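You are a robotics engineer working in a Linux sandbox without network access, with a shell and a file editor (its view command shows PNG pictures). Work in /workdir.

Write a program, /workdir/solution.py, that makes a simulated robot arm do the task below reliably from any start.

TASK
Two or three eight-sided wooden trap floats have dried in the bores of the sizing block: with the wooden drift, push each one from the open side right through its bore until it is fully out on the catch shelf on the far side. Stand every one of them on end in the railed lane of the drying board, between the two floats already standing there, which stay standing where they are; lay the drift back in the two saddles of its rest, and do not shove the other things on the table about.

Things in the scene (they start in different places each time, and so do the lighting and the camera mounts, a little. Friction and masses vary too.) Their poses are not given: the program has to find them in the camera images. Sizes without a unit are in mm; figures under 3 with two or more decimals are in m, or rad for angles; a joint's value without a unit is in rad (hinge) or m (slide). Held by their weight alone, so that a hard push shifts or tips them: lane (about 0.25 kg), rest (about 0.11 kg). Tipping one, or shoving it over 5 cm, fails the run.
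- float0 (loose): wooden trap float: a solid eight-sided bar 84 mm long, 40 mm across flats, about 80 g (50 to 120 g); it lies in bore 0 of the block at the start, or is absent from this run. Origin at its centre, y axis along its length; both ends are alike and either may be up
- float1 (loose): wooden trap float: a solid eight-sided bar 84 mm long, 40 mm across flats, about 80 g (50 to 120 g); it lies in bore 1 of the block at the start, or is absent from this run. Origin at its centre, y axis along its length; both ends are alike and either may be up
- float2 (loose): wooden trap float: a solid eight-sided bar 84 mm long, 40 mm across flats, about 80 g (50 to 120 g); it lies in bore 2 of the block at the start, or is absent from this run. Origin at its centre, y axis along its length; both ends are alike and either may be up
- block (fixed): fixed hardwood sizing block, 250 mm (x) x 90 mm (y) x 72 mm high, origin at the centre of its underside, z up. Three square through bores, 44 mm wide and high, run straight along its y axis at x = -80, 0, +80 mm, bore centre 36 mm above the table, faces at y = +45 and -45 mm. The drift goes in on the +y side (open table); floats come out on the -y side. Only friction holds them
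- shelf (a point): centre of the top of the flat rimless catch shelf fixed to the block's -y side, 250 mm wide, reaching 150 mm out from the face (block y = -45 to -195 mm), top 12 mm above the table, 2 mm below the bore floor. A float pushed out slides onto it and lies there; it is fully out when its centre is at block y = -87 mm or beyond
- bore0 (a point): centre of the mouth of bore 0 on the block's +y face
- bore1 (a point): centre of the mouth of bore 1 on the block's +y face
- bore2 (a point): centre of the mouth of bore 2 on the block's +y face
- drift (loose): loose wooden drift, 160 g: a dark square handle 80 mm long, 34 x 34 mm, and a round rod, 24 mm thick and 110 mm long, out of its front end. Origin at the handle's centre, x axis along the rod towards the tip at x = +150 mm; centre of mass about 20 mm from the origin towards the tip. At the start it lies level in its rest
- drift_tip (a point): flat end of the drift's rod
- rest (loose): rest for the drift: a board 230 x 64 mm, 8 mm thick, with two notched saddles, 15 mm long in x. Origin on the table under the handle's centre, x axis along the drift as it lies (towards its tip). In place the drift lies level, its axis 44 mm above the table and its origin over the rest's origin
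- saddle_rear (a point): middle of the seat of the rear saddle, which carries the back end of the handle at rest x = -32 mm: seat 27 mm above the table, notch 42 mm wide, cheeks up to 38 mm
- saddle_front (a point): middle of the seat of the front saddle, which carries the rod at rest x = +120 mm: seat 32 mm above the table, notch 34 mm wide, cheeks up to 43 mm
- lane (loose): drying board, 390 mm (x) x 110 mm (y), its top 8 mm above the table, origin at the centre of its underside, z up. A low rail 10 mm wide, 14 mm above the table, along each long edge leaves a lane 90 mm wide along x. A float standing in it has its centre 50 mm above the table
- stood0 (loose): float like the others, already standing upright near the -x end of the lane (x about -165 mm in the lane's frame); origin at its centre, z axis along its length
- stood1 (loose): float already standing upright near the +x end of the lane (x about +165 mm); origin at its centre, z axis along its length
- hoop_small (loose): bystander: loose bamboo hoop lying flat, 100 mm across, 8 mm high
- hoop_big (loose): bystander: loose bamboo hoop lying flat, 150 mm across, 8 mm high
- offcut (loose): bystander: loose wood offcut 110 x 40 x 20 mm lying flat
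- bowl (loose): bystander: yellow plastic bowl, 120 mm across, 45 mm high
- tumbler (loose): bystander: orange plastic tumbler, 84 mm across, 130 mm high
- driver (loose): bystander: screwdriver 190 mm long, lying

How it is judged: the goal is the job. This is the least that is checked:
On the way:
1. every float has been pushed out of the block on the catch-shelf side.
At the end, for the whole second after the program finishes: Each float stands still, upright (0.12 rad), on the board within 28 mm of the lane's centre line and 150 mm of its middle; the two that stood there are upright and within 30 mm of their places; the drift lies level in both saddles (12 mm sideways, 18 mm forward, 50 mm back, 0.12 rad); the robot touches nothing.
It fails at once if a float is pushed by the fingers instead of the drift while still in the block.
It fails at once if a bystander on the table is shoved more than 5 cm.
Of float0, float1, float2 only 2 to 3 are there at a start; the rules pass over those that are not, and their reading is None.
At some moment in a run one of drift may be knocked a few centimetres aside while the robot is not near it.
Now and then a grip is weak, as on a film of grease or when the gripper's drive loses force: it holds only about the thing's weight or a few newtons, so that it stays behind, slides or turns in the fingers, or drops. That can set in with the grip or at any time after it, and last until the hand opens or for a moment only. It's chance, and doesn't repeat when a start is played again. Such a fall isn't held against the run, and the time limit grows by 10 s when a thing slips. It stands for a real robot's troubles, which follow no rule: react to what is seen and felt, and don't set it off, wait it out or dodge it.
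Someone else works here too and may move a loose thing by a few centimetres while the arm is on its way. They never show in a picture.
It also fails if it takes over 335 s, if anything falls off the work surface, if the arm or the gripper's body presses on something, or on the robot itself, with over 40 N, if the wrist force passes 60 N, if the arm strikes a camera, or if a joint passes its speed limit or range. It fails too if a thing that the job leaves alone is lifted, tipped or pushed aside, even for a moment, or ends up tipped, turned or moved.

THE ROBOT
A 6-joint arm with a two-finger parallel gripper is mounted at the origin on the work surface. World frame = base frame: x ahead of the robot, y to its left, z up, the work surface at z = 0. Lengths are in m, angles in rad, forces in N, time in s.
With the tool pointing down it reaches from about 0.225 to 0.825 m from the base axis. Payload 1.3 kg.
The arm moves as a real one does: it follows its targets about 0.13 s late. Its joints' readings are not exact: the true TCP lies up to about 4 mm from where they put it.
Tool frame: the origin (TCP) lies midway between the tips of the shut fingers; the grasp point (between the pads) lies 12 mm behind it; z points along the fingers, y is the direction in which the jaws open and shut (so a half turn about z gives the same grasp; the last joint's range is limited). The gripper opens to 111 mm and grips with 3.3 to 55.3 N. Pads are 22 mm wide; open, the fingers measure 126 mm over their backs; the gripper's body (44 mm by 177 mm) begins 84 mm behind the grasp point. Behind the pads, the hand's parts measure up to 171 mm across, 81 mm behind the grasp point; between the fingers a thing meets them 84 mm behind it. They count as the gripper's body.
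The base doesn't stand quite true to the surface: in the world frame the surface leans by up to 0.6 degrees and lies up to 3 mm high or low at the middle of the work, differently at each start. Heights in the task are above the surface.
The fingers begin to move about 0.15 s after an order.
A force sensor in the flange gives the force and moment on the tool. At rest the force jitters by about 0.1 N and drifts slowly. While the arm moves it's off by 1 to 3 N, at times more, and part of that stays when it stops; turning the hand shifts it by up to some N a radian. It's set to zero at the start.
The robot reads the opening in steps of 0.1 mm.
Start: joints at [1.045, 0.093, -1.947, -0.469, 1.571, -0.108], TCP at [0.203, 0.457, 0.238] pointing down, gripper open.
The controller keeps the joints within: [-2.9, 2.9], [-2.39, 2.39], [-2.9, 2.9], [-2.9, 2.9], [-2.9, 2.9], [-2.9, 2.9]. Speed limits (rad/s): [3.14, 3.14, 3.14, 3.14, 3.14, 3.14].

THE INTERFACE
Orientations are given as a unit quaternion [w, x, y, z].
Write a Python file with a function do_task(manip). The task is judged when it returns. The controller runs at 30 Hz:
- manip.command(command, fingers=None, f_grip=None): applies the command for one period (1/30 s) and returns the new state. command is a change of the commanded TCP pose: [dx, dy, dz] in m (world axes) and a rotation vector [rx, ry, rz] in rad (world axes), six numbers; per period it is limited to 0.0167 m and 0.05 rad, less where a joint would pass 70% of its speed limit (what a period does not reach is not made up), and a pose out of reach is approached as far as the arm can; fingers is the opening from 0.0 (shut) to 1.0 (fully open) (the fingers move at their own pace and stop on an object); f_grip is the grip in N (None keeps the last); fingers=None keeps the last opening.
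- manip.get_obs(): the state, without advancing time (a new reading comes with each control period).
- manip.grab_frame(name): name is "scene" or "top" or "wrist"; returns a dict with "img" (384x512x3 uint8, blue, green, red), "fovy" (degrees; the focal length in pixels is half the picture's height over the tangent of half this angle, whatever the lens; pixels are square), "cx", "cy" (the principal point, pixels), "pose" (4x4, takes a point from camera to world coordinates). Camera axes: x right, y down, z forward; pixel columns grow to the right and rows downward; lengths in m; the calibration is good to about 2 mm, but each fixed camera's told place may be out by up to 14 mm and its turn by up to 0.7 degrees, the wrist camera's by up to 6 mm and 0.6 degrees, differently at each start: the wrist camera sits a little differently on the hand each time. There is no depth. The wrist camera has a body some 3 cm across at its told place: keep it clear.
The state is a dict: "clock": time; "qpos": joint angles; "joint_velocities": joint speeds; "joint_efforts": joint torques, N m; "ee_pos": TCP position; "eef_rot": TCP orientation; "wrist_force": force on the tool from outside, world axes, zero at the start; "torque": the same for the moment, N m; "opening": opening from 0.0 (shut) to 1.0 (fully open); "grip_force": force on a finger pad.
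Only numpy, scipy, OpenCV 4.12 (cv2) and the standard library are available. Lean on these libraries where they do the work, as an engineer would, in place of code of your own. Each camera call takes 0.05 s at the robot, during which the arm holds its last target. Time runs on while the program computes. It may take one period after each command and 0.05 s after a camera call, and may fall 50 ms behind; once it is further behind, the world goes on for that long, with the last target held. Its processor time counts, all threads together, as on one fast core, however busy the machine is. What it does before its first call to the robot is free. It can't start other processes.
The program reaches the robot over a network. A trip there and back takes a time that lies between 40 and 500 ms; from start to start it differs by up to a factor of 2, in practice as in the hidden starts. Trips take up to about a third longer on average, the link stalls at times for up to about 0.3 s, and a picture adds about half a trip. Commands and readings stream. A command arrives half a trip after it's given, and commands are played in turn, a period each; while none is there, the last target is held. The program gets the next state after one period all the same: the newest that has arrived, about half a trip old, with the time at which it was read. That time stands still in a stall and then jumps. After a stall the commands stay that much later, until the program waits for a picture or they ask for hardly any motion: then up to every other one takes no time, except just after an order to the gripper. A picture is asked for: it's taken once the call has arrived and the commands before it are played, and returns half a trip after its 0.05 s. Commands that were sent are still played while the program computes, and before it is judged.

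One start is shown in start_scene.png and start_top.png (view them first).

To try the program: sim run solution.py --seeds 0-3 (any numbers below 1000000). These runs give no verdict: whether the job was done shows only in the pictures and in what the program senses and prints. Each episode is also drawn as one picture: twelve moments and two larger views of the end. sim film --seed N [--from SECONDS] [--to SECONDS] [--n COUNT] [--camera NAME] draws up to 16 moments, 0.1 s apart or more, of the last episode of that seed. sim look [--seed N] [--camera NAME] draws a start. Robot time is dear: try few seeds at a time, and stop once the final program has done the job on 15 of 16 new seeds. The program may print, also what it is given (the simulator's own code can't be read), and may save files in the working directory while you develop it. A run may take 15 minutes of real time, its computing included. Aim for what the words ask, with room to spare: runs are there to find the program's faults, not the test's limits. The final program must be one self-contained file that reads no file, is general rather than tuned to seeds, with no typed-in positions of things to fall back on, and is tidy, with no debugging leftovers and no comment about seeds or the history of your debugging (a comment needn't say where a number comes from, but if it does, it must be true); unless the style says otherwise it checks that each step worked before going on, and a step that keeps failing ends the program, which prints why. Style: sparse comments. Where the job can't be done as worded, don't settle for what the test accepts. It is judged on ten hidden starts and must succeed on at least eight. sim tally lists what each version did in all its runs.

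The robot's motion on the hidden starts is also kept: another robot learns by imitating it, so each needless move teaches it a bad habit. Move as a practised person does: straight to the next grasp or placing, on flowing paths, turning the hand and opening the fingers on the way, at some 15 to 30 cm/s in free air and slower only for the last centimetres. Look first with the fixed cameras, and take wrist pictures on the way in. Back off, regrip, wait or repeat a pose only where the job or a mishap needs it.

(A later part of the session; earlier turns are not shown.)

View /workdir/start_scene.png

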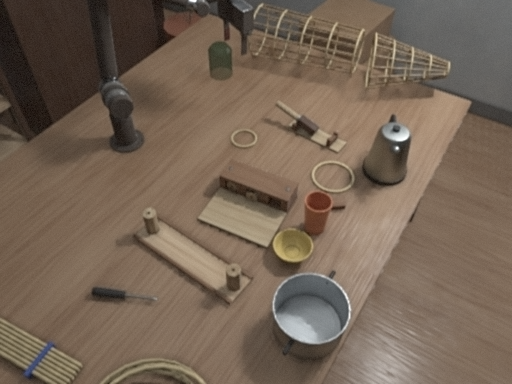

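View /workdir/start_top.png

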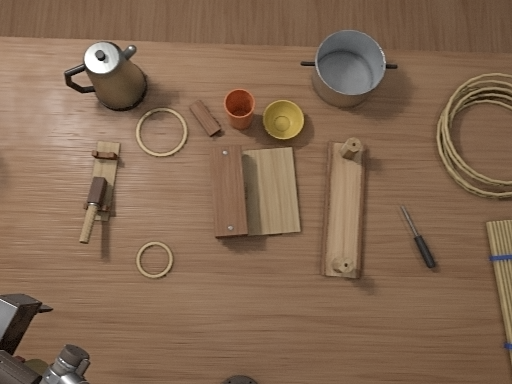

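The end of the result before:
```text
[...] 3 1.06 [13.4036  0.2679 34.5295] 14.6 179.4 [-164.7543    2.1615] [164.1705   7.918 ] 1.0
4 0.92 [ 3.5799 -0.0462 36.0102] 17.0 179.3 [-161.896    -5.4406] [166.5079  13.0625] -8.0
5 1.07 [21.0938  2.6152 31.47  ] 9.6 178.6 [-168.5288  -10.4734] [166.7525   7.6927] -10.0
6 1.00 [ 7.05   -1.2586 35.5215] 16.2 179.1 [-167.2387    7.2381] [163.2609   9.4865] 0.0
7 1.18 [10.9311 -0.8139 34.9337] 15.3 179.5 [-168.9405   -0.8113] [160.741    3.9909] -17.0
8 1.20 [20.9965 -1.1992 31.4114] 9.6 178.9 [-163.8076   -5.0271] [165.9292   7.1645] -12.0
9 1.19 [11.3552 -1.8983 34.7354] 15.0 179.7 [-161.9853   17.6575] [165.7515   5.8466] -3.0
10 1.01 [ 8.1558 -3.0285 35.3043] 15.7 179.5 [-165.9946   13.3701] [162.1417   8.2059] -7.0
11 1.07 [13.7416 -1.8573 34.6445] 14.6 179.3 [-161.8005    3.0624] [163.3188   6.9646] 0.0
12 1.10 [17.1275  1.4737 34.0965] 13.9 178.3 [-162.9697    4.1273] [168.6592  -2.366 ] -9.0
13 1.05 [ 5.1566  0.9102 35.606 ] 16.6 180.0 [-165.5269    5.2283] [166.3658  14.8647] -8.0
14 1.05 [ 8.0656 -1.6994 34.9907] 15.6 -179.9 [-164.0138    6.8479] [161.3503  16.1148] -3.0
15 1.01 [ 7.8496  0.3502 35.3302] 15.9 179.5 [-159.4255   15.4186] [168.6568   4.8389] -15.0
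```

```bash
cd /workdir; python3 go.py 0; python3 go.py 5; python3 go.py 8; python3 show.py 0
```

View /workdir/m.png

```text
seed 0: ran (39.59 s, 1.52 s of it while the program computed)
  peaks (forces smoothed over 0.04 s; joint_speed as a share of its limit): {'wrist_N': 2.91, 'joint_speed': 0.46}
  printed:
    KEY 33652376
    bores [ 0.01 -0.07  0.07  0.13 -0.08  0.08 -0.12 -0.03 -0.02]
    drift in rest [-0.0023 -0.0008  0.0442] [ 1.     -0.005   0.0003]
    float0 in lane [-0.039  -0.002   0.0499] [-0.0006  0.0004 -1.    ]
    float1 in lane [0.0381 0.0003 0.05  ] [-0.0008  0.0026 -1.    ]
    float0 in lane [-0.0385 -0.0022  0.0499] [-0.0023  0.0007 -1.    ]
    float1 in lane [ 0.0391 -0.0022  0.0502] [-0.0005  0.0039 -1.    ]
    drift in rest [-0.     -0.0013  0.0441] [ 1.     -0.0036  0.0013]
    DONE
seed 0 drawn, picture: /workdir/pics/film_22_0.png
1 run

seed 5: ran (47.85 s, 2.02 s of it while the program computed)
  peaks (forces smoothed over 0.04 s; joint_speed as a share of its limit): {'wrist_N': 3.15, 'joint_speed': 0.46}; upsets: ['drift knocked at 24.3 s']
  printed:
    KEY 32324464
    bores [ 0.2  -0.13  0.13 -0.66 -0.03 -0.08 -0.08 -0.09  0.09]
    drift in rest [-0.0019  0.0004  0.0441] [ 1.     -0.0078  0.0001]
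    float0 in lane [0.0377 0.002  0.0502] [ 0.0034  0.003  -1.    ]
    float2 in lane [-0.0389  0.0011  0.0502] [ 0.0013 -0.0009 -1.    ]
    float0 in lane [0.0406 0.0041 0.0503] [ 0.0063 -0.0012 -1.    ]
    float2 in lane [-0.0386  0.0014  0.0502] [ 0.0015 -0.0016 -1.    ]
    drift in rest [ 0.0543 -0.0043  0.0327] [0.9801 0.0303 0.1962]
    drift in rest [-0.0021  0.0007  0.044 ] [ 0.9999 -0.0103  0.0021]
    leave everything in place: the drift had been moved
    float0 in lane [0.0399 0.0034 0.0504] [ 0.0074 -0.0011 -1.    ]
    float2 in lane [0.0394 0.0027 0.0503] [ 0.     -0.0033 -1.    ]
    drift in rest [-0.0028  0.0007  0.044 ] [1.     0.0022 0.0013]
    DONE
seed 5 drawn, picture: /workdir/pics/film_23_5.png
1 run

seed 8: ran (50.69 s, 1.82 s of it while the program computed)
  peaks (forces smoothed over 0.04 s; joint_speed as a share of its limit): {'wrist_N': 21.37, 'joint_speed': 0.44}; upsets: ['drift knocked at 32.6 s']
  printed:
    KEY 34923580
    bores [-0.46 -0.05 -0.02  0.18 -0.08  0.08  0.19 -0.11  0.09]
    push the floats out: the drift dropped or jammed
    drift in rest [-0.0034  0.0006  0.044 ] [ 1.     -0.0033  0.002 ]
    float1 in lane [-0.0386 -0.0017  0.0499] [-0.001   0.0003 -1.    ]
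    float2 in lane [0.0378 0.0005 0.0502] [-0.0026 -0.0009 -1.    ]
    float1 in lane [-0.0309 -0.0103  0.05  ] [-0.0002 -0.0005 -1.    ]
    float2 in lane [-0.031  -0.0101  0.0503] [-0.0007 -0.002  -1.    ]
    drift in rest [-0.0007  0.0035  0.044 ] [0.9997 0.0237 0.0017]
    DONE
seed 8 drawn, picture: /workdir/pics/film_24_8.png
1 run

0.5 hand [(2, 'w')] 0.69   hand [0. 0. 0.] tz 0.0
0.6 lane [(0, 't'), (1, 's')] 0.47/0.32 0.47/0.36 0.47/0.36   hand [0. 0. 0.] tz 0.1
0.7 block [(0, 't'), (1, 's')] 0.55/0.10 0.34/-0.00 0.27/0.33 0.36/0.03 0.35/0.01   hand [ 0. -0. -0.] tz 0.4
0.7 stood0 [(0, 't'), (1, 's')] 0.25/0.10 0.35/0.15  d=[-0.1 12.8  7.4] r=[ 0.7 -0.   0.1] hand [ 0. -0. -0.] tz 0.5
0.7 stood1 [(0, 't'), (1, 's')] 0.18/0.20 0.50/0.23  d=[ 0.2  9.8 -1.7] r=[3.3 0.1 0.1] hand [ 0. -0. -0.] tz 0.8
0.8 lane [(0, 't'), (1, 's')] 0.44  d=[-2.9 -1.2 -0. ] r=[ 0.  -0.  -0.4] hand [ 0. -0.  0.] tz 0.8
0.9 drift [(0, 't'), (1, 's')] 0.61/0.77 0.58/0.66 0.42/0.56   hand [ 0. -0.  0.] tz 0.8
1.0 rest [(0, 't'), (1, 's')] 0.56/0.26 0.46/0.28 0.32/0.19 0.23/0.07   hand [ 0. -0.  0.] tz 0.7
1.0 drift [(0, 't'), (1, 's')] 0.65  d=[-1.8  0.2 -2.1] r=[-2.9 -4.8  2.1] hand [ 0. -0.  0.] tz 0.7
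1.0 drift [(0, 't'), (1, 's')] 0.61/0.78  d=[-0.  -0.3 -1.8] r=[ 4.8  3.  -1.2] hand [ 0. -0.  0.] tz 0.6
1.0 drift [(0, 't'), (1, 's')] 0.61/0.78  d=[ 0.1  0.1 -0. ] r=[-0.4 -0.2 -0. ] hand [ 0. -0.  0.] tz 0.6
2.7 block [(3, 'w')] 0.54  d=[-3.1  1.2  0. ] r=[ 0.  -0.   0.1] hand [-1.   2.3  0.9] tz -0.0
4.6 rest [(4, 'w')] 0.73/0.13 0.20/0.01 0.16/0.01 0.17/0.05  d=[-1.4  0.8  0. ] r=[0. 0. 0.] hand [ 2.3  1.2 -0.4] tz 0.3
4.6 drift [(4, 'w')] 0.62/0.79 0.62/0.79 0.51/0.82 0.44/0.82  d=[ 0.5 -0.7 -0.9] r=[0.7 0.4 0.7] hand [ 2.6  1.4 -0.6] tz 0.3
4.6 drift [(4, 'w')] 0.62/0.79  d=[-0.2 -0.1 -0.2] r=[-0.4 -0.2  0.1] hand [ 2.8  1.4 -0.8] tz 0.2
4.6 drift [(4, 'w')] 0.63/0.79  d=[-0.1  0.   0.1] r=[ 0. -0. -0.] hand [ 2.9  1.4 -0.8] tz 0.2
8.5 drift [(5, 'w')] 0.62/0.27 0.66/0.26 0.53/0.17  d=[-0.2  0.2 -1.2] r=[-0.   1.6  0.1] hand [-0.9  2.2 -0. ] tz 0.2
10.7 drift [(6, 'w')] 0.59/0.26 0.48/0.26 0.42/0.14  d=[0.1 0.1 0.6] r=[-0.  -0.2  0.1] hand [-0.8  1.9 -0. ] tz 0.2
10.7 block [(6, 'w')] 0.50  d=[ 0.1 -0.6  0. ] r=[-0.  -0.   0.1] hand [-0.   2.   1.9] tz 1.0
14.1 drift [(7, 'w')] 0.56/0.23 0.61/0.24 0.43/0.15  d=[-0.1  0.   0.3] r=[-0.  -0.4  0.1] hand [-0.   1.8  1.7] tz 1.0
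14.1 block [(7, 'w')] 0.63  d=[-0.1  0.  -0. ] r=[0. 0. 0.] hand [-0.1  2.2  1.5] tz 0.9
17.0 drift [(9, 'w')] 0.65/0.29 0.59/0.31 0.50/0.23  d=[-1.5 -0.2 -0.7] r=[0.1 0.2 0.1] hand [-1.4 -0.1  1. ] tz 0.9
17.1 rest [(8, 't'), (9, 'w')] 0.63/0.14 0.62/0.14 0.35/-0.02 0.27/0.03  d=[-2.3 -0.8  0. ] r=[-0.   0.   0.6] hand [-3.5  0.1  1. ] tz 0.9
19.6 drift [(10, 'w')] 0.56/0.50 0.58/0.49 0.57/0.46 0.48/0.30  d=[-0.7 -0.7  1.5] r=[ 0.1 -1.7 -0.2] hand [-3.6  0.3  1.2] tz 1.0
19.6 drift [(10, 'w')] 0.53/0.49  d=[ 0.6  0.2 -1.3] r=[ 0.6  1.5 -0.2] hand [-3.5  0.3  1.3] tz 1.0
19.6 drift [(10, 'w')] 0.54/0.49  d=[-0.2 -0.1  0. ] r=[-0.2  0.1  0. ] hand [-3.6  0.3  1.4] tz 1.0
22.1 float0 [(11, 'w')] 0.53/0.36 0.55/0.36 0.26/-0.11 0.19/0.16  d=[-1. -0.  0.] r=[ 2.5  0.1 -0.4] hand [-0.2  2.   0.9] tz 1.0
22.1 float0 [(11, 'w')] 0.51/0.36  d=[ 0.  -0.3  0. ] r=[-1.6 -0.1 -0.2] hand [-0.3  1.9  0.9] tz 1.0
22.1 float0 [(11, 'w')] 0.51/0.36  d=[-0.  -0.  -0.1] r=[-0.3 -0.  -0.2] hand [-0.3  1.9  0.9] tz 1.0
25.9 float0 [(12, 'w')] 0.58/0.12 0.46/0.16 0.59/0.12  d=[-1.   0.1  0.4] r=[ 0.2  0.1 -0.1] hand [0.6 1.3 0.2] tz 1.0
26.0 lane [(12, 'w')] 0.50/0.13 0.49/0.14 0.50/0.06 0.49/0.06  d=[-0.1  1.7  0. ] r=[-0.   0.  -0.2] hand [-0.1  1.3  1.4] tz 1.2
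29.1 float0 [(13, 'w')] 0.47/0.62 0.52/0.63 0.11/0.06 0.11/0.03  d=[ 0.1  1.1 -2.6] r=[ 3.9 -0.   0. ] hand [-0.7  0.9  1.4] tz 1.1
31.1 float1 [(14, 'w')] 0.56/0.39 0.60/0.38 0.56/0.38 0.54/0.40  d=[-3.8  1.1  0.4] r=[-0.6  0.3 -0.8] hand [-0.8  0.9  0.2] tz 1.1
31.1 float1 [(14, 'w')] 0.58/0.39  d=[ 0.1  0.1 -0.4] r=[ 0.4 -0.2 -0. ] hand [-0.9  0.9  0.3] tz 1.2
31.1 float1 [(14, 'w')] 0.57/0.39  d=[-0.  0. -0.] r=[-0.   0.1 -0. ] hand [-1.   0.9  0.4] tz 1.2
34.9 float1 [(15, 'w')] 0.50/0.19 0.52/0.17 0.47/0.18  d=[-2.   0.1  0.8] r=[-0.  -0.1  0.1] hand [0.2 0.6 0.7] tz 1.2
35.0 lane [(15, 'w')] 0.51/0.12 0.48/0.15 0.48/0.09 0.51/0.14  d=[ 0.1  1.1 -0. ] r=[ 0.  -0.   0.3] hand [-0.3  0.6  1.4] tz 1.3
37.7 float1 [(16, 'w')] 0.58/0.59 0.59/0.59 0.50/0.56 0.12/0.09  d=[-0.  -0.1  0.3] r=[ 0.2 -0.2  0. ] hand [-0.2  0.5  1.4] tz 1.3
38.0 float0 [(17, 't'), (18, 's')] 0.39/0.34 0.39/0.26 0.39/0.39 0.19/0.17  d=[-0.1 -0.3  0.4] r=[-1.1 -0.   0.1] hand [-0.2  0.6  1.3] tz 1.3
38.1 float1 [(17, 't'), (18, 's')] 0.40/0.38 0.45/0.44 0.41/0.35 0.29/0.25  d=[-0.2 -1.1 -2.5] r=[40.6 -0.1  0. ] hand [-0.3  0.6  1.3] tz 1.3
38.2 rest [(17, 't'), (18, 's')] 0.53/0.12 0.53/0.12 0.34/0.01 0.24/0.18  d=[ 0.2 -0.3  0. ] r=[-0.  -0.   0.2] hand [-0.2  0.6  1.3] tz 1.3
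38.3 drift [(17, 't'), (18, 's')] 0.59/0.71 0.59/0.70 0.47/0.50 0.39/0.56  d=[ 1.3 -0.5  0.3] r=[ 0.4 -0.2 -0.1] hand [-0.2  0.6  1.3] tz 1.3
38.3 drift [(17, 't'), (18, 's')] 0.58/0.71  d=[ 0.9 -0.1 -0.4] r=[-0.9  0.1  0.2] hand [-0.2  0.6  1.3] tz 1.3
38.3 drift [(17, 't'), (18, 's')] 0.58/0.71  d=[ 0.1 -0.2  0. ] r=[-0.  -0.   0.1] hand [-0.2  0.6  1.3] tz 1.3
```

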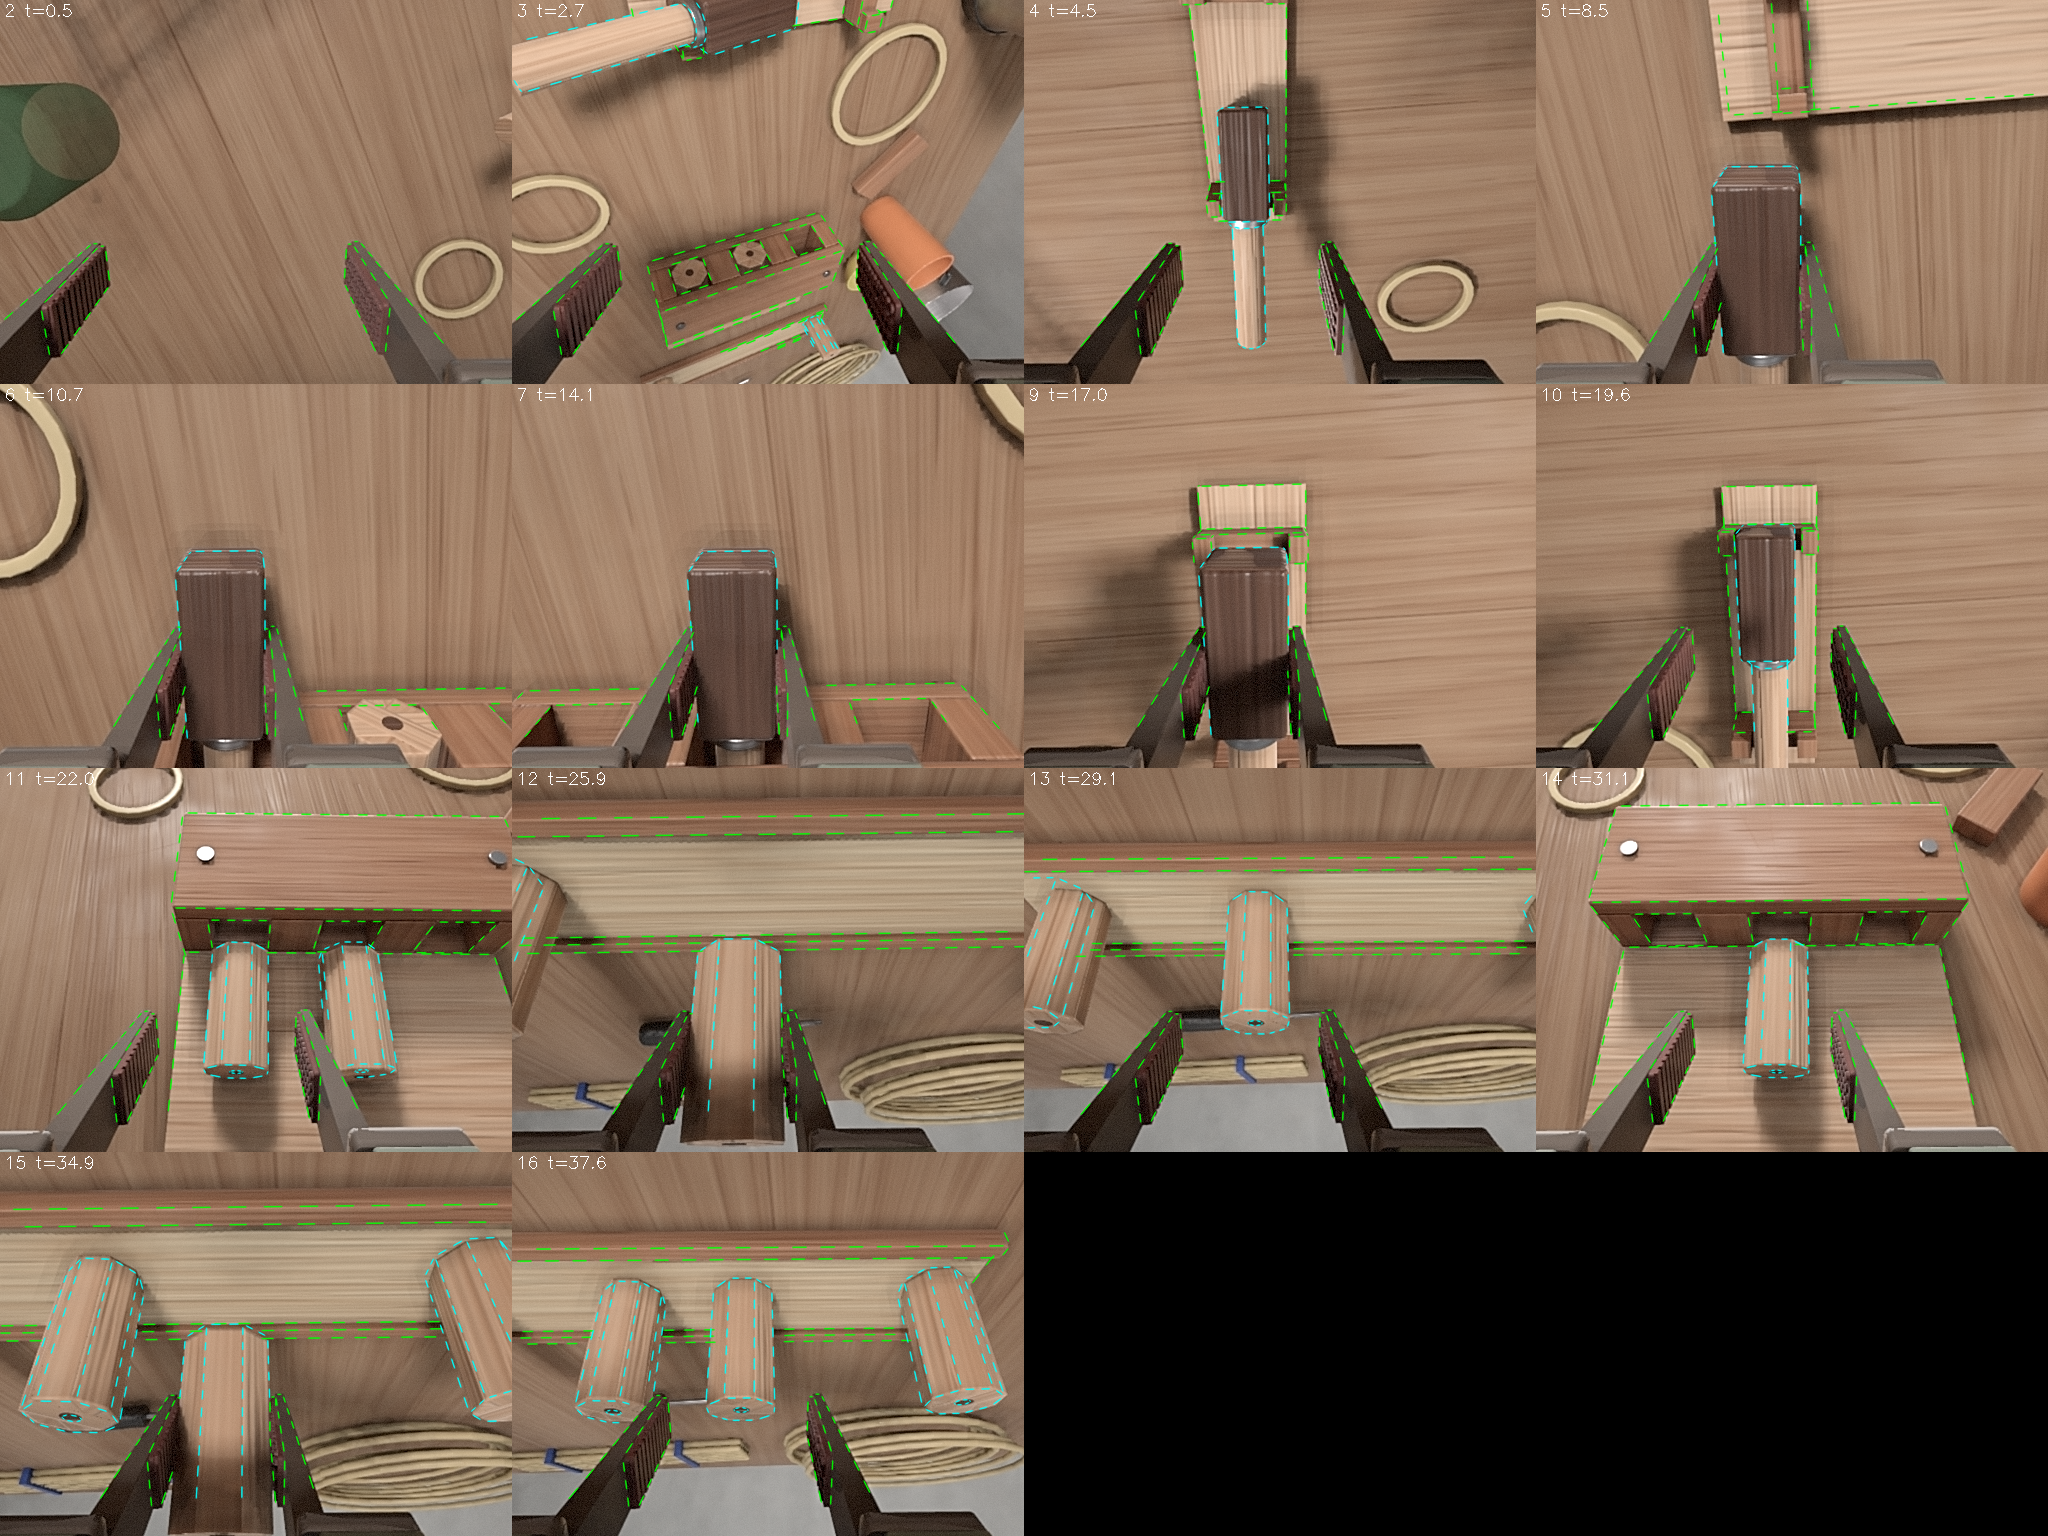

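```bash
cd /workdir; python3 show.py 8 3,4,5,6,7,8 | head -40 | cut -c1-190; python3 trace.py 8 7.9 10.6 2
```

View /workdir/m.png

```text
0.4 hand [(2, 'w')] 0.70   hand [0. 0. 0.] tz 0.0
0.5 lane [(0, 't'), (1, 's')] 0.52/0.36 0.51/0.38 0.52/0.37   hand [0. 0. 0.] tz 0.3
0.7 block [(0, 't'), (1, 's')] 0.62/0.13 0.35/0.05 0.35/0.05 0.28/0.51 0.35/0.05   hand [-0.  0. -0.] tz 0.2
0.7 stood0 [(0, 't'), (1, 's')] 0.40/0.30 0.38/0.24 0.36/0.19  d=[ 0.  -7.1  1.3] r=[ 1.  -0.   0.1] hand [-0.  0. -0.] tz 0.2
0.7 stood1 [(0, 't'), (1, 's')] 0.40/0.24 0.42/0.21  d=[0.1 4.  1.3] r=[-0.2  0.   0. ] hand [ 0. -0.  0.] tz 0.2
0.7 lane [(0, 't'), (1, 's')] 0.53  d=[ 0.4 -0.7 -0. ] r=[-0.  0.  0.] hand [ 0. -0.  0.] tz 0.4
0.8 drift [(0, 't'), (1, 's')] 0.56/0.78 0.50/0.78 0.57/0.78   hand [ 0. -0.  0.] tz 0.4
1.0 rest [(0, 't'), (1, 's')] 0.33/0.29 0.54/0.07 0.54/0.09 0.30/-0.11 0.54/0.07   hand [0. 0. 0.] tz 0.4
1.0 drift [(0, 't'), (1, 's')] 0.59  d=[-4.4  1.4 -1.9] r=[-2.9 -1.1  0.6] hand [0. 0. 0.] tz 0.3
1.0 drift [(0, 't'), (1, 's')] 0.57/0.80  d=[-0.4 -0.1 -0.1] r=[ 3.3 -2.   0.8] hand [ 0. -0.  0.] tz 0.3
1.0 drift [(0, 't'), (1, 's')] 0.57/0.80  d=[-0.2 -0.1  0. ] r=[ 0.1 -0.1  0.1] hand [ 0. -0.  0.] tz 0.3
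2.6 block [(3, 'w')] 0.57  d=[-1.  4.  0.] r=[-0. -0.  0.] hand [-3.5  1.6  0.5] tz -1.2
4.7 rest [(4, 'w')] 0.37/-0.04 0.20/-0.04 0.30/0.21 0.67/0.13  d=[-2.8 11.3  0. ] r=[-0.   0.  -0.5] hand [ 0.7  2.1 -0.6] tz -1.0
4.7 drift [(4, 'w')] 0.40/0.15 0.67/0.66 0.39/0.69 0.46/0.73  d=[  2.2 -11.8  -0.5] r=[-1.3 -1.2  0.5] hand [ 1.8  2.1 -0.8] tz -1.0
4.7 drift [(4, 'w')] 0.67/0.67  d=[ 0.2  0.  -0.2] r=[ 0.9  1.2 -0.1] hand [ 1.8  2.1 -0.9] tz -1.0
4.7 drift [(4, 'w')] 0.67/0.67  d=[-0.   0.  -0.1] r=[ 0.  -0.1  0. ] hand [ 1.8  2.1 -1. ] tz -1.1
8.9 drift [(5, 'w')] 0.66/0.18 0.66/0.18 0.67/0.18  d=[ 1.2  0.1 -0.3] r=[-0.   0.1  0. ] hand [-1.8  1.  -0.6] tz -1.1
15.8 drift [(6, 't'), (7, 's')] 0.56/0.76 0.53/0.74 0.50/0.72 0.33/0.47 0.42/0.55 0.52/0.70 0.25/0.37 0.36/0.71  d=[  9.3  -6.  -27.3] r=[ 3.9  0.3 -3.8] hand [-1.4  0.7 -0.4] tz -1.1
17.6 rest [(8, 'w')] 0.56/0.30 0.57/0.28 0.23/0.29 0.15/0.39  d=[ 1.4  0.8 -0. ] r=[ 0.  -0.  -3.5] hand [-1.2 -0.5 -0.5] tz -1.2
17.6 drift [(8, 'w')] 0.52/0.86 0.66/0.85 0.65/0.85 0.65/0.85  d=[-13.3  -4.   -0.9] r=[-3.4 -0.2  1.1] hand [-1.1 -0.6 -0.5] tz -1.2
17.6 drift [(8, 'w')] 0.64/0.85  d=[ 0.4 -0.2 -3.1] r=[-0.9 -0.8  0.2] hand [-1.1 -0.7 -0.2] tz -1.0
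17.6 drift [(8, 'w')] 0.64/0.85  d=[-0.   0.  -0.1] r=[0. 0. 0.] hand [-1.1 -0.7  0.1] tz -0.9
20.8 drift [(9, 'w')] 0.57/0.17 0.62/0.17 0.61/0.16  d=[ 0.2  0.1 -1.8] r=[ 0.  -1.2 -0.1] hand [-1.  -0.7  0.1] tz -0.9
22.9 drift [(10, 'w')] 0.68/0.27 0.66/0.27 0.70/0.27  d=[1.2 0.1 0.3] r=[ 0.   0.1 -0. ] hand [-0.8 -0.6  0.1] tz -0.9
22.9 block [(10, 'w')] 0.47  d=[0.8 1.4 0. ] r=[ 0.  -0.   0.4] hand [-2.6 -1.3  1.6] tz -0.5
26.4 drift [(11, 'w')] 0.70/0.23 0.67/0.23 0.70/0.23  d=[ 0.1  0.  -0. ] r=[0. 0. 0.] hand [-2.4 -1.2  1.5] tz -0.5
26.4 block [(11, 'w')] 0.33 FAIL d=[0. 0. 0.] r=[0. 0. 0.] hand [-2.4 -1.2  1.5] tz -0.5
28.9 drift [(13, 'w')] 0.75/0.24 0.70/0.27 0.57/0.13  d=[ 0.1 -0.   0.1] r=[-0.   0.1 -0. ] hand [ 0.2 -1.8  1.1] tz -0.5
29.0 rest [(12, 't'), (13, 'w')] 0.59/0.17 0.59/0.18 0.31/-0.04 0.35/0.15  d=[ 0.7 -0.5 -0. ] r=[ 0.  -0.  -1.1] hand [-1.8 -4.3  0.6] tz -0.5
31.6 drift [(14, 'w')] 0.66/0.47 0.54/0.44 0.59/0.47 0.33/0.34  d=[-1.2  0.5 -0.4] r=[-0.1 -1.5 -0.1] hand [-2.1 -4.2  0.5] tz -0.5
31.6 drift [(14, 'w')] 0.65/0.46  d=[ 0.1 -0.1  0.4] r=[ 0.1  1.4 -0.1] hand [-2.1 -4.2  0.3] tz -0.5
31.6 drift [(14, 'w')] 0.65/0.46  d=[-0.  0. -0.] r=[ 0. -0. -0.] hand [-2.1 -4.1  0.2] tz -0.5
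33.9 float1 [(15, 'w')] 0.58/0.30 0.51/0.34 0.42/0.24 0.47/0.39  d=[-9.4  3.3 -0.5] r=[-1.9  0.3 -1.9] hand [-0.6  0.8 -1.1] tz -0.8
33.9 float1 [(15, 'w')] 0.56/0.30  d=[0.1 0.2 0.5] r=[ 1.  -0.2 -0.1] hand [-0.4  0.9 -1.4] tz -0.9
33.9 float1 [(15, 'w')] 0.57/0.30  d=[-0.  0.  0.] r=[0.  0.1 0. ] hand [-0.3  0.9 -1.5] tz -0.9
37.5 float1 [(16, 'w')] 0.45/0.11 0.48/0.10 0.35/0.14  d=[-2.3  0.2  0.5] r=[-0.2 -0.4  0.3] hand [-0.9  0.7  0.1] tz -0.9
37.6 lane [(16, 'w')] 0.50/0.12 0.60/0.13 0.59/0.12 0.58/0.09  d=[-31.1   9.5   0. ] r=[-0.   0.  -0.7] hand [-0.3  0.7  0.5] tz -0.7
40.5 float1 [(17, 'w')] 0.54/0.67 0.54/0.67 0.14/0.20 0.14/0.13  d=[ 0.1  0.6 -1.5] r=[-6.6 -0.   0.1] hand [-0.3  0.8  0. ] tz -0.8
42.3 float2 [(18, 'w')] 0.59/0.38 0.58/0.30 0.20/-0.08 0.48/0.36  d=[-4.5  2.4 -0.3] r=[ 3.2  0.3 -1.3] hand [0.7 1.  0.1] tz -0.8
42.4 float2 [(18, 'w')] 0.55/0.38 FAIL d=[0. 0. 0.] r=[0. 0. 0.] hand [0.7 1.  0.1] tz -0.8
7.90 p [547.  355.1  57.6] e [6.3 8.6 2.8] r [ -0.5   1.1 -11.4] F [-1.8  3.5 -2.5] M [-0.01 -0.1  -0.06] tau [ 1.6 -3.3 -0. ] w 33.8 g 45
7.97 p [544.9 352.3  56.9] e [6.3 8.7 2.4] r [ -0.5   1.1 -11.4] F [-1.9  2.9 -1.3] M [ 0.01 -0.08 -0.05] tau [ 1.4 -3.3 -0. ] w 33.8 g 45
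8.03 p [542.8 349.7  56.5] e [6.3 8.9 2.2] r [ -0.5   1.1 -11.4] F [-2.   2.9 -1.8] M [ 0.   -0.07 -0.04] tau [ 1.  -3.2 -0.1] w 33.8 g 45
8.10 p [540.6 347.1  56.2] e [6.2 9.3 2. ] r [ -0.5   1.1 -11.4] F [-2.1  2.8 -1.5] M [ 0.01 -0.07 -0.04] tau [ 0.6 -3.3 -0. ] w 33.8 g 45
8.17 p [538.3 344.7  56. ] e [6.  9.6 2.1] r [ -0.5   1.1 -11.3] F [-1.4  1.  -1.3] M [ 0.   -0.05 -0.02] tau [-0.2 -3.2 -0.1] w 33.8 g 45
8.23 p [535.9 342.4  56. ] e [ 5.7 10.2  3.2] r [ -0.5   1.1 -11.3] F [-1.1  1.3 -1.4] M [ 0.01 -0.03 -0.02] tau [-0.9 -3.3 -0.2] w 33.8 g 45
8.30 p [533.5 340.2  55.8] e [ 5.4 10.9  6. ] r [ -0.5   1.1 -11.2] F [ 0.5  0.6 -1.5] M [ 0.01 -0.04 -0.02] tau [-1.8 -3.3 -0.2] w 33.8 g 45
8.37 p [531.2 338.2  55.1] e [ 5.1 11.8  9.9] r [ -0.4   1.  -11.1] F [ 0.2  1.2 -2.8] M [ 0.02 -0.03 -0.  ] tau [-1.7 -3.3 -0.2] w 33.8 g 45
8.43 p [528.8 336.4  53.1] e [ 4.8 12.8 13.4] r [ -0.3   1.  -11. ] F [ 1.3  1.  -1.4] M [ 0.01 -0.01  0.02] tau [-1.8 -3.3 -0.1] w 33.8 g 45
8.49 p [526.4 334.9  50. ] e [ 4.1 13.8 15.5] r [ -0.2   1.1 -10.8] F [ 1.9  0.9 -3.3] M [ 0.01 -0.03  0.03] tau [-1.8 -3.5 -0. ] w 33.8 g 45
8.57 p [523.4 333.4  46.6] e [ 2.4 14.  15.8] r [ 0.3  1.  -8.4] F [ 1.  -1.  -3.6] M [-0.01  0.01  0.03] tau [-1.7 -3.6 -0.1] w 33.8 g 45
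8.63 p [522.5 331.5  44.8] e [ 2.2 13.  15.8] r [ 0.6  0.4 -5.6] F [ 1.5 -1.2  1.2] M [-0.04  0.09  0.04] tau [-1.7 -3.2 -0.2] w 33.8 g 45
8.70 p [523.2 331.5  44.5] e [ 3.1 13.3 16.1] r [ 1.2 -0.3 -3.5] F [ 3.4 -0.   2.3] M [ 0.27 -0.01  0.04] tau [-1.6 -2.3 -0.1] w 33.8 g 45
8.93 p [524.5 331.2  44.1] e [ 4.4 13.  15.8] r [ 1.9 -1.2  0.2] F [3.2 0.4 7.8] M [0.51 0.13 0.02] tau [-1.7 -1.2 -0.6] w 33.8 g 45
9.00 p [524.5 331.2  44.1] e [ 4.5 13.3 15.8] r [ 1.9 -1.3  0.3] F [ 3.8 -0.   8.2] M [0.46 0.1  0.03] tau [-1.8 -1.2 -0.5] w 33.8 g 45
9.07 p [524.6 331.2  44.1] e [ 4.4 15.  16.1] r [ 1.9 -1.3  0.4] F [3.8 0.1 8. ] M [0.47 0.08 0.03] tau [-1.8 -1.2 -0.6] w 33.8 g 45
9.13 p [524.6 331.2  44.1] e [ 4.  19.2 16.6] r [ 2.  -1.3  0.4] F [ 4.7 -0.   7.7] M [0.54 0.05 0.03] tau [-1.9 -1.2 -0.6] w 33.8 g 45
9.20 p [524.5 330.9  44. ] e [ 3.5 25.5 17.2] r [ 2.1 -1.3  0.5] F [3.7 1.  8.2] M [0.69 0.01 0.01] tau [-2.9 -1.  -0.6] w 33.8 g 45
9.27 p [524.4 329.6  43.7] e [ 2.9 31.5 17.5] r [ 2.4 -1.2  0.6] F [ 1.3  2.4 10.8] M [0.97 0.41 0.07] tau [-3.7 -0.6 -0.9] w 33.8 g 45
9.33 p [525.5 326.5  43.3] e [ 3.6 34.9 17.4] r [ 2.7 -1.5  0.8] F [ 0.6  2.2 11.4] M [1.02 0.49 0.09] tau [-4.6 -0.7 -1.1] w 33.8 g 45
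9.40 p [526.8 319.6  41.8] e [ 4.5 33.7 16. ] r [ 2.6 -1.6  0.7] F [ 3.3  1.2 10.8] M [1.   0.31 0.08] tau [-3.1 -0.5 -1. ] w 33.8 g 45
9.47 p [525.9 310.8  38.6] e [ 3.2 30.2 12.8] r [ 2.2 -1.1  0.6] F [2.4 0.2 8.8] M [0.76 0.19 0.08] tau [-2.2 -0.7 -1. ] w 33.8 g 45
9.53 p [525.7 299.7  35.4] e [ 2.8 24.4  9.6] r [ 1.2 -0.9  1.5] F [ 2.9 -0.5  4.8] M [0.06 0.07 0.26] tau [-1.7 -1.8 -0.2] w 33.8 g 45
9.60 p [522.9 286.4  27.8] e [-0.4 16.5  2. ] r [ 0.1 -0.   0.1] F [ 3.4 -0.2 -3.2] M [-0.06  0.09  0.02] tau [-1.6 -3.9 -0.2] w 33.8 g 45
9.67 p [522.9 276.5  25.1] e [-0.3 -0.3 -1.7] r [-0.3  0.2 -0.2] F [ 2.9 -2.4 -2.9] M [-0.11  0.06  0.05] tau [-0.2 -3.8 -0.1] w 33.8 g 45
9.73 p [524.2 273.1  25.7] e [  1.4 -13.3  -2.1] r [-0.1 -0.  -0.2] F [ 3.6 -0.7 -1.9] M [ 0.01 -0.03  0.05] tau [-1.4 -3.3  0.2] w 33.8 g 45
9.80 p [523.6 271.7  24.8] e [  0.7 -14.7  -3.3] r [-0.2  0.1 -0.3] F [ 3.9 -1.6 -2.2] M [-0.02  0.    0.06] tau [ 4.3 -1.8  0.2] w 33.8 g 45
9.87 p [522.5 276.6  26. ] e [-0.4 -9.8 -3.7] r [-0.1  0.1 -0.4] F [ 2.4 -1.3 -2.6] M [0.   0.03 0.04] tau [ 2.8 -1.4  0. ] w 33.8 g 45
9.93 p [519.9 286.6  27.5] e [-3.   0.2 -5.5] r [0.7 0.3 0.1] F [ 2.4  1.3 -2.2] M [0.19 0.1  0.03] tau [ 1.6 -1.2 -0.1] w 33.8 g 45
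10.00 p [517.4 292.3  27.8] e [ -5.5   5.9 -10.9] r [0.7 0.5 0.5] F [ 1.2  1.9 -3.1] M [0.37 0.21 0.06] tau [-1.3 -1.5 -0.3] w 33.8 g 45
10.07 p [518.9 287.6  28. ] e [ -4.    1.2 -18.5] r [-0.2  0.3  0.3] F [ 2.5 -0.4 -2.5] M [-0.04  0.03  0.03] tau [ 0.  -1.5 -0.1] w 33.8 g 45
10.13 p [521.1 283.5  31.6] e [ -1.8  -2.9 -24.2] r [-0.5  0.2 -0. ] F [ 2.6 -0.6 -3.6] M [-0.02  0.01  0.05] tau [-0.5 -1.5  0.1] w 33.8 g 45
10.20 p [523.1 282.   38.5] e [  0.2  -4.4 -25.9] r [-0.5  0.1 -0.2] F [ 4.1 -1.3 -2.9] M [-0.04 -0.03  0.06] tau [ 0.1 -1.3  0.2] w 33.8 g 45
10.27 p [521.8 286.6  47.4] e [ -1.    0.2 -23.1] r [ 0.4  0.3 -0.1] F [ 3.6  0.9 -2.9] M [0.07 0.05 0.06] tau [ 0.4 -1.3 -0. ] w 33.8 g 45
10.33 p [522.3 286.8  56.8] e [ -0.6   0.4 -16.8] r [-0.1 -0.   0.1] F [ 3.1 -1.  -3.5] M [-0.01  0.01  0.05] tau [ 0.3 -1.4 -0. ] w 33.8 g 45
10.40 p [521.7 288.9  65.1] e [-1.1  2.5 -9.3] r [ 0.2 -0.   0.2] F [ 3.   0.3 -2.2] M [0.   0.01 0.06] tau [ 0.  -1.2  0.1] w 33.8 g 45
10.47 p [521.  291.   70.8] e [-1.8  4.6 -3.7] r [0.4 0.  0.3] F [ 3.4 -0.  -2.8] M [-0.01  0.    0.07] tau [-0.6 -1.3  0.1] w 33.8 g 45
10.53 p [520.8 291.   73.4] e [-2.   4.3 -0.7] r [0.5 0.1 0.3] F [ 2.7  0.3 -2.7] M [0.16 0.08 0.06] tau [-1.5 -1.3 -0.3] w 33.8 g 45
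10.60 p [521.6 288.1  73.9] e [-1.1 -0.4  2. ] r [-0.1 -0.1  0.2] F [ 3.6 -0.3 -2. ] M [-0.01  0.03  0.06] tau [-1.9 -1.3 -0.1] w 33.8 g 45
```

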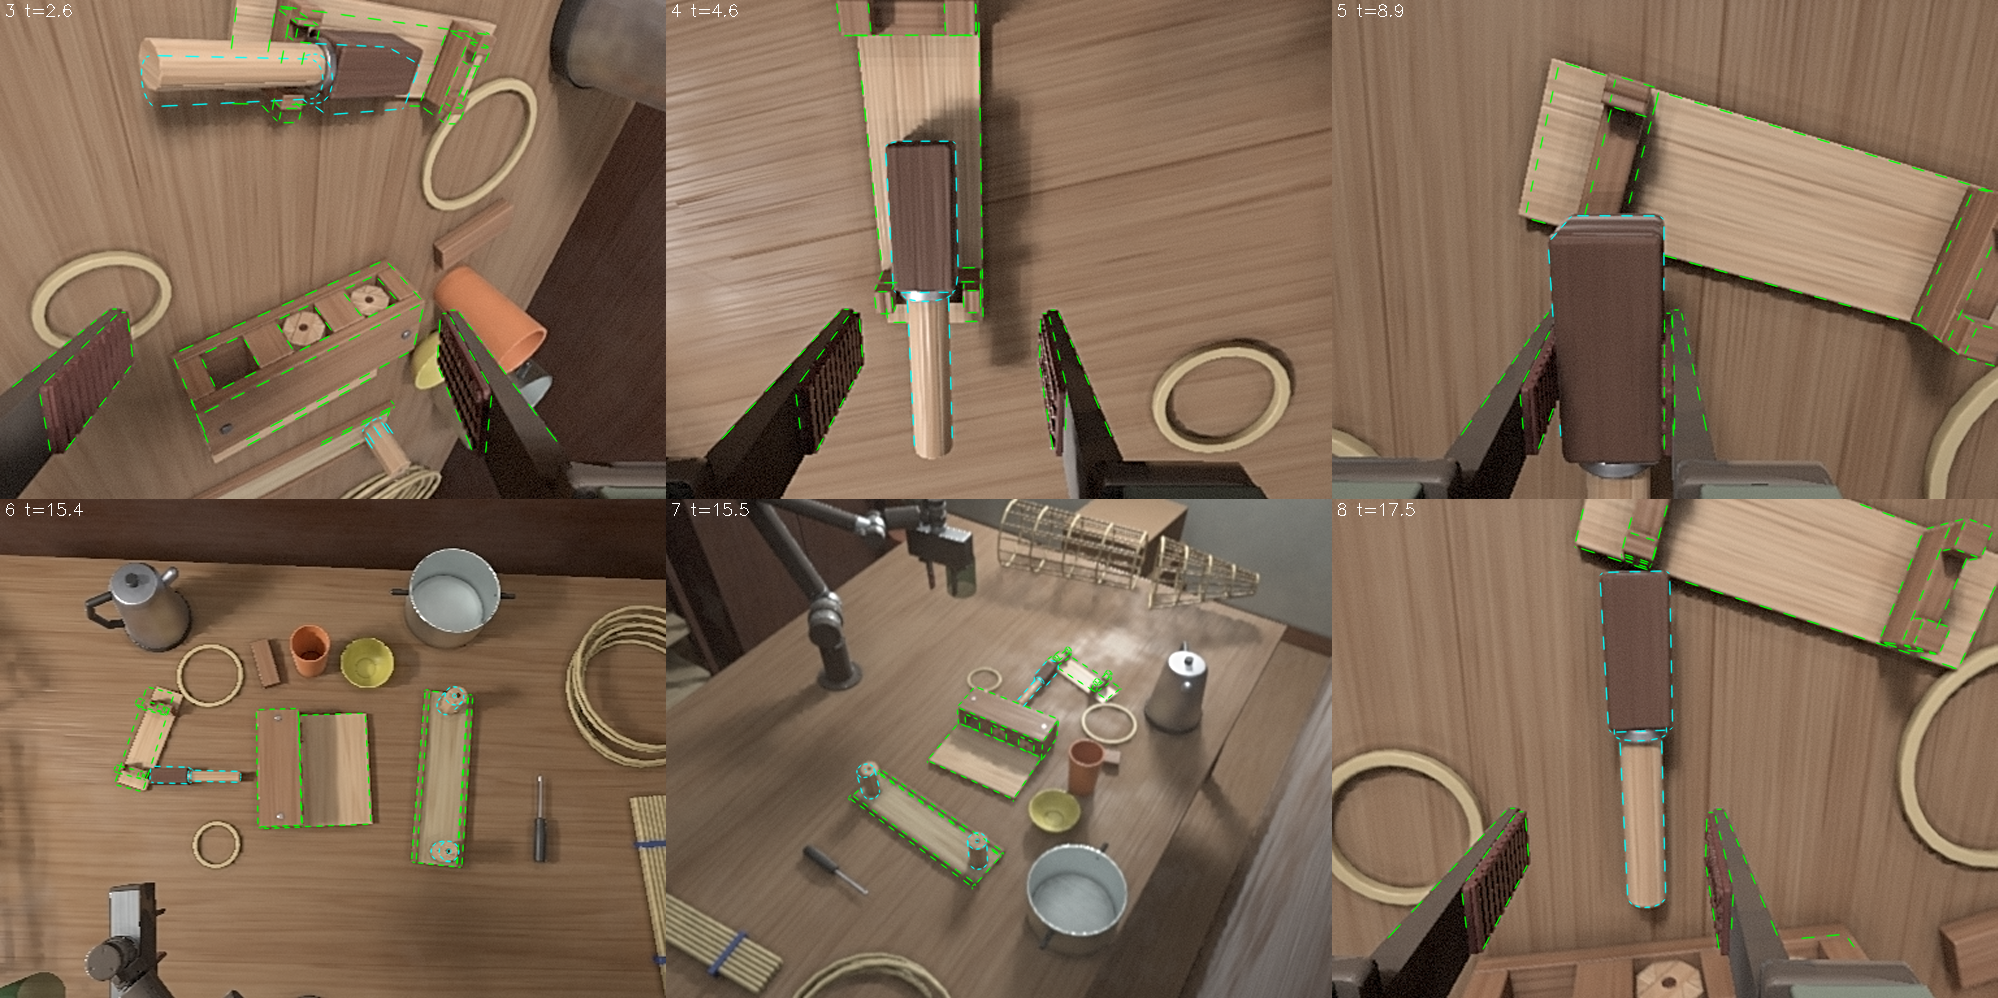

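```bash
cd /workdir; cat > t5.py <<'E'
from show import *
for s in sys.argv[1:]:
    log,fr,ev=loadrun(s)
    late=[e for e in ev if e[1].startswith('float') and fr[e[2][0]][0]=='wrist'][0][5]
    early=[e for e in ev if e[2]==[4] and e[1]=='drift'][-1][5]
    sv=[e for e in ev if e[2]==[0,1]][-1][5]
    for nm,st in (('survey',sv),('hover',early),('late',late)):
        w=world(fr,st); E=inv(w.local['top'])@fr[0][1]['pose']
        print(s,nm,'block',w.pose('block')[:3,3]*1e3,'rest-block',w.relative('rest','block')[:3,3]*1e3,'lane-block',w.relative('lane','block')[:3,3]*1e3,'top',(E[:3,3]*1e3).round(1),'sd',(np.sqrt(np.diag(w.cov))[w.slot['rest']]*1e3).round(1)[:2])
    w=world(fr,early); p=Picture(*fr[3]); w.hand_moved(p.tcp); w.loosen('hand',spread(6,1))
    q=[round(w.fit(n,[p]),2) for n in ('rest','drift','block')]; H=w.pose('hand')
    print('  glance',q,((H-w.tcp)[:3,3]*1e3).round(1),np.degrees(rotvec(H[:3,:3]@w.tcp[:3,:3].T)).round(2),'rest-block',w.relative('rest','block')[:3,3]*1e3,fr[3][2]['joint_velocities'].round(2))
    e=[e for e in ev if e[1]=='block' and e[2][0]>4][0]; w=world(fr,e[5]); prev=None
    for o,T,k in log:
        if o['opening']*111<36 and o['opening']*111>30:
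            y=apply(inv(w.pose('block'))@w.pose('drift',link_frames(o['qpos'])[-1]),[.15,0,0])
            if prev is not None and any(prev[1]>b>=y[1] for b in (.07,.055,.045,.03)): print('   tip',round(o['clock'],2),(y*1e3).round(1))
            prev=y
E
python3 t5.py 0 5 8
```

```text
0 survey block [550.7602  31.8138   0.8256] rest-block [-31.0864 356.126    0.    ] lane-block [  12.5805 -341.7809    0.    ] top [-7.1 -2.2 -0.2] sd [2.2 2.2]
0 hover block [548.1072  33.7902   0.4442] rest-block [-30.9502 356.3987  -0.    ] lane-block [  12.3286 -341.8595   -0.    ] top [-5.8 -3.6 -0.1] sd [1.4 1.4]
0 late block [548.1631  33.4185   1.2022] rest-block [-32.501  356.0904   0.    ] lane-block [  12.1886 -341.8312   -0.    ] top [-6.3 -3.4  1.1] sd [1.1 1.1]
  glance [np.float64(0.52), np.float64(0.57), np.float64(0.54)] [ 2.9 -1.7 -0.3] [-0.14 -0.03 -0.03] rest-block [-30.8341 355.8318  -0.    ] [ 0.05  0.04  0.03 -0.04 -0.07 -0.03]
   tip 9.23 [-80.8  68.3  32.3]
   tip 9.44 [-80.3  51.7  34.1]
   tip 9.53 [-80.3  44.5  34.3]
   tip 9.77 [-80.4  27.6  34.5]
   tip 12.68 [ 1.  68.5 34.6]
   tip 12.84 [-0.5 53.  32.4]
   tip 12.97 [-0.1 42.3 34.3]
   tip 13.11 [-0.1 29.7 35.3]
5 survey block [540.6231  40.3856  -0.8754] rest-block [-59.2353 370.1514  -0.    ] lane-block [  10.3698 -341.3479   -0.    ] top [ 0.2 -1.4 10. ] sd [2.2 2.2]
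5 hover block [543.2992  40.57    -1.6727] rest-block [-59.8696 370.2139  -0.    ] lane-block [  11.2793 -341.2734   -0.    ] top [ 1.  -0.3  9. ] sd [1.5 1.4]
5 late block [543.2174  40.0026  -1.5057] rest-block [-59.6662 370.8503  -0.    ] lane-block [  11.1012 -341.3177   -0.    ] top [ 0.1 -0.5  9.7] sd [1.1 1.1]
  glance [np.float64(0.6), np.float64(0.52), np.float64(0.61)] [-2.3  0.1  0.9] [-0.19  0.49  0.34] rest-block [-60.0334 369.6811   0.    ] [ 0.    0.04  0.03 -0.05 -0.06 -0.04]
   tip 9.22 [-80.2  69.9  30.7]
   tip 9.43 [-79.7  53.7  32.8]
   tip 9.56 [-79.7  44.1  33.2]
   tip 9.72 [-79.5  28.4  33.6]
   tip 13.16 [80.9 67.  34.4]
   tip 13.29 [79.5 53.3 31.8]
   tip 13.4 [80.4 44.6 34. ]
   tip 13.59 [79.7 29.1 34.8]
8 survey block [537.8067  61.9162   0.1706] rest-block [ 34.2342 303.1377  -0.    ] lane-block [ -24.895  -361.3566   -0.    ] top [-5.3  0.6 -2.3] sd [2.3 2.2]
8 hover block [536.8473  66.2039  -1.0478] rest-block [ 35.9032 313.5312  -0.    ] lane-block [ -25.0245 -361.4247   -0.    ] top [-2.  -0.3 -4.3] sd [1.4 1.5]
8 late block [537.7779  67.9647  -0.8254] rest-block [ 39.08   310.7546  -0.    ] lane-block [ -25.6091 -361.4792    0.    ] top [-2.7  0.3 -2.3] sd [1.1 1.1]
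  glance [np.float64(0.57), np.float64(0.63), np.float64(0.58)] [ 1.7 -2.7  1.4] [-0.34  0.15 -0.17] rest-block [ 36.6447 310.6998   0.    ] [ 0.02  0.   -0.01 -0.01 -0.01 -0.01]
   tip 9.63 [-4.1 64.8 34.7]
   tip 10.1 [-4.7 69.4 39.1]
   tip 21.4 [-1.1 68.7 31.2]
   tip 21.53 [-0.3 54.5 33.7]
   tip 21.73 [-1.5 44.7 34.4]
   tip 21.93 [-2.1 28.7 33.6]
   tip 24.96 [81.2 66.8 34.9]
   tip 25.09 [79.  53.2 30.9]
   tip 25.19 [79.9 44.5 32.9]
   tip 25.38 [79.9 27.6 35.1]
```

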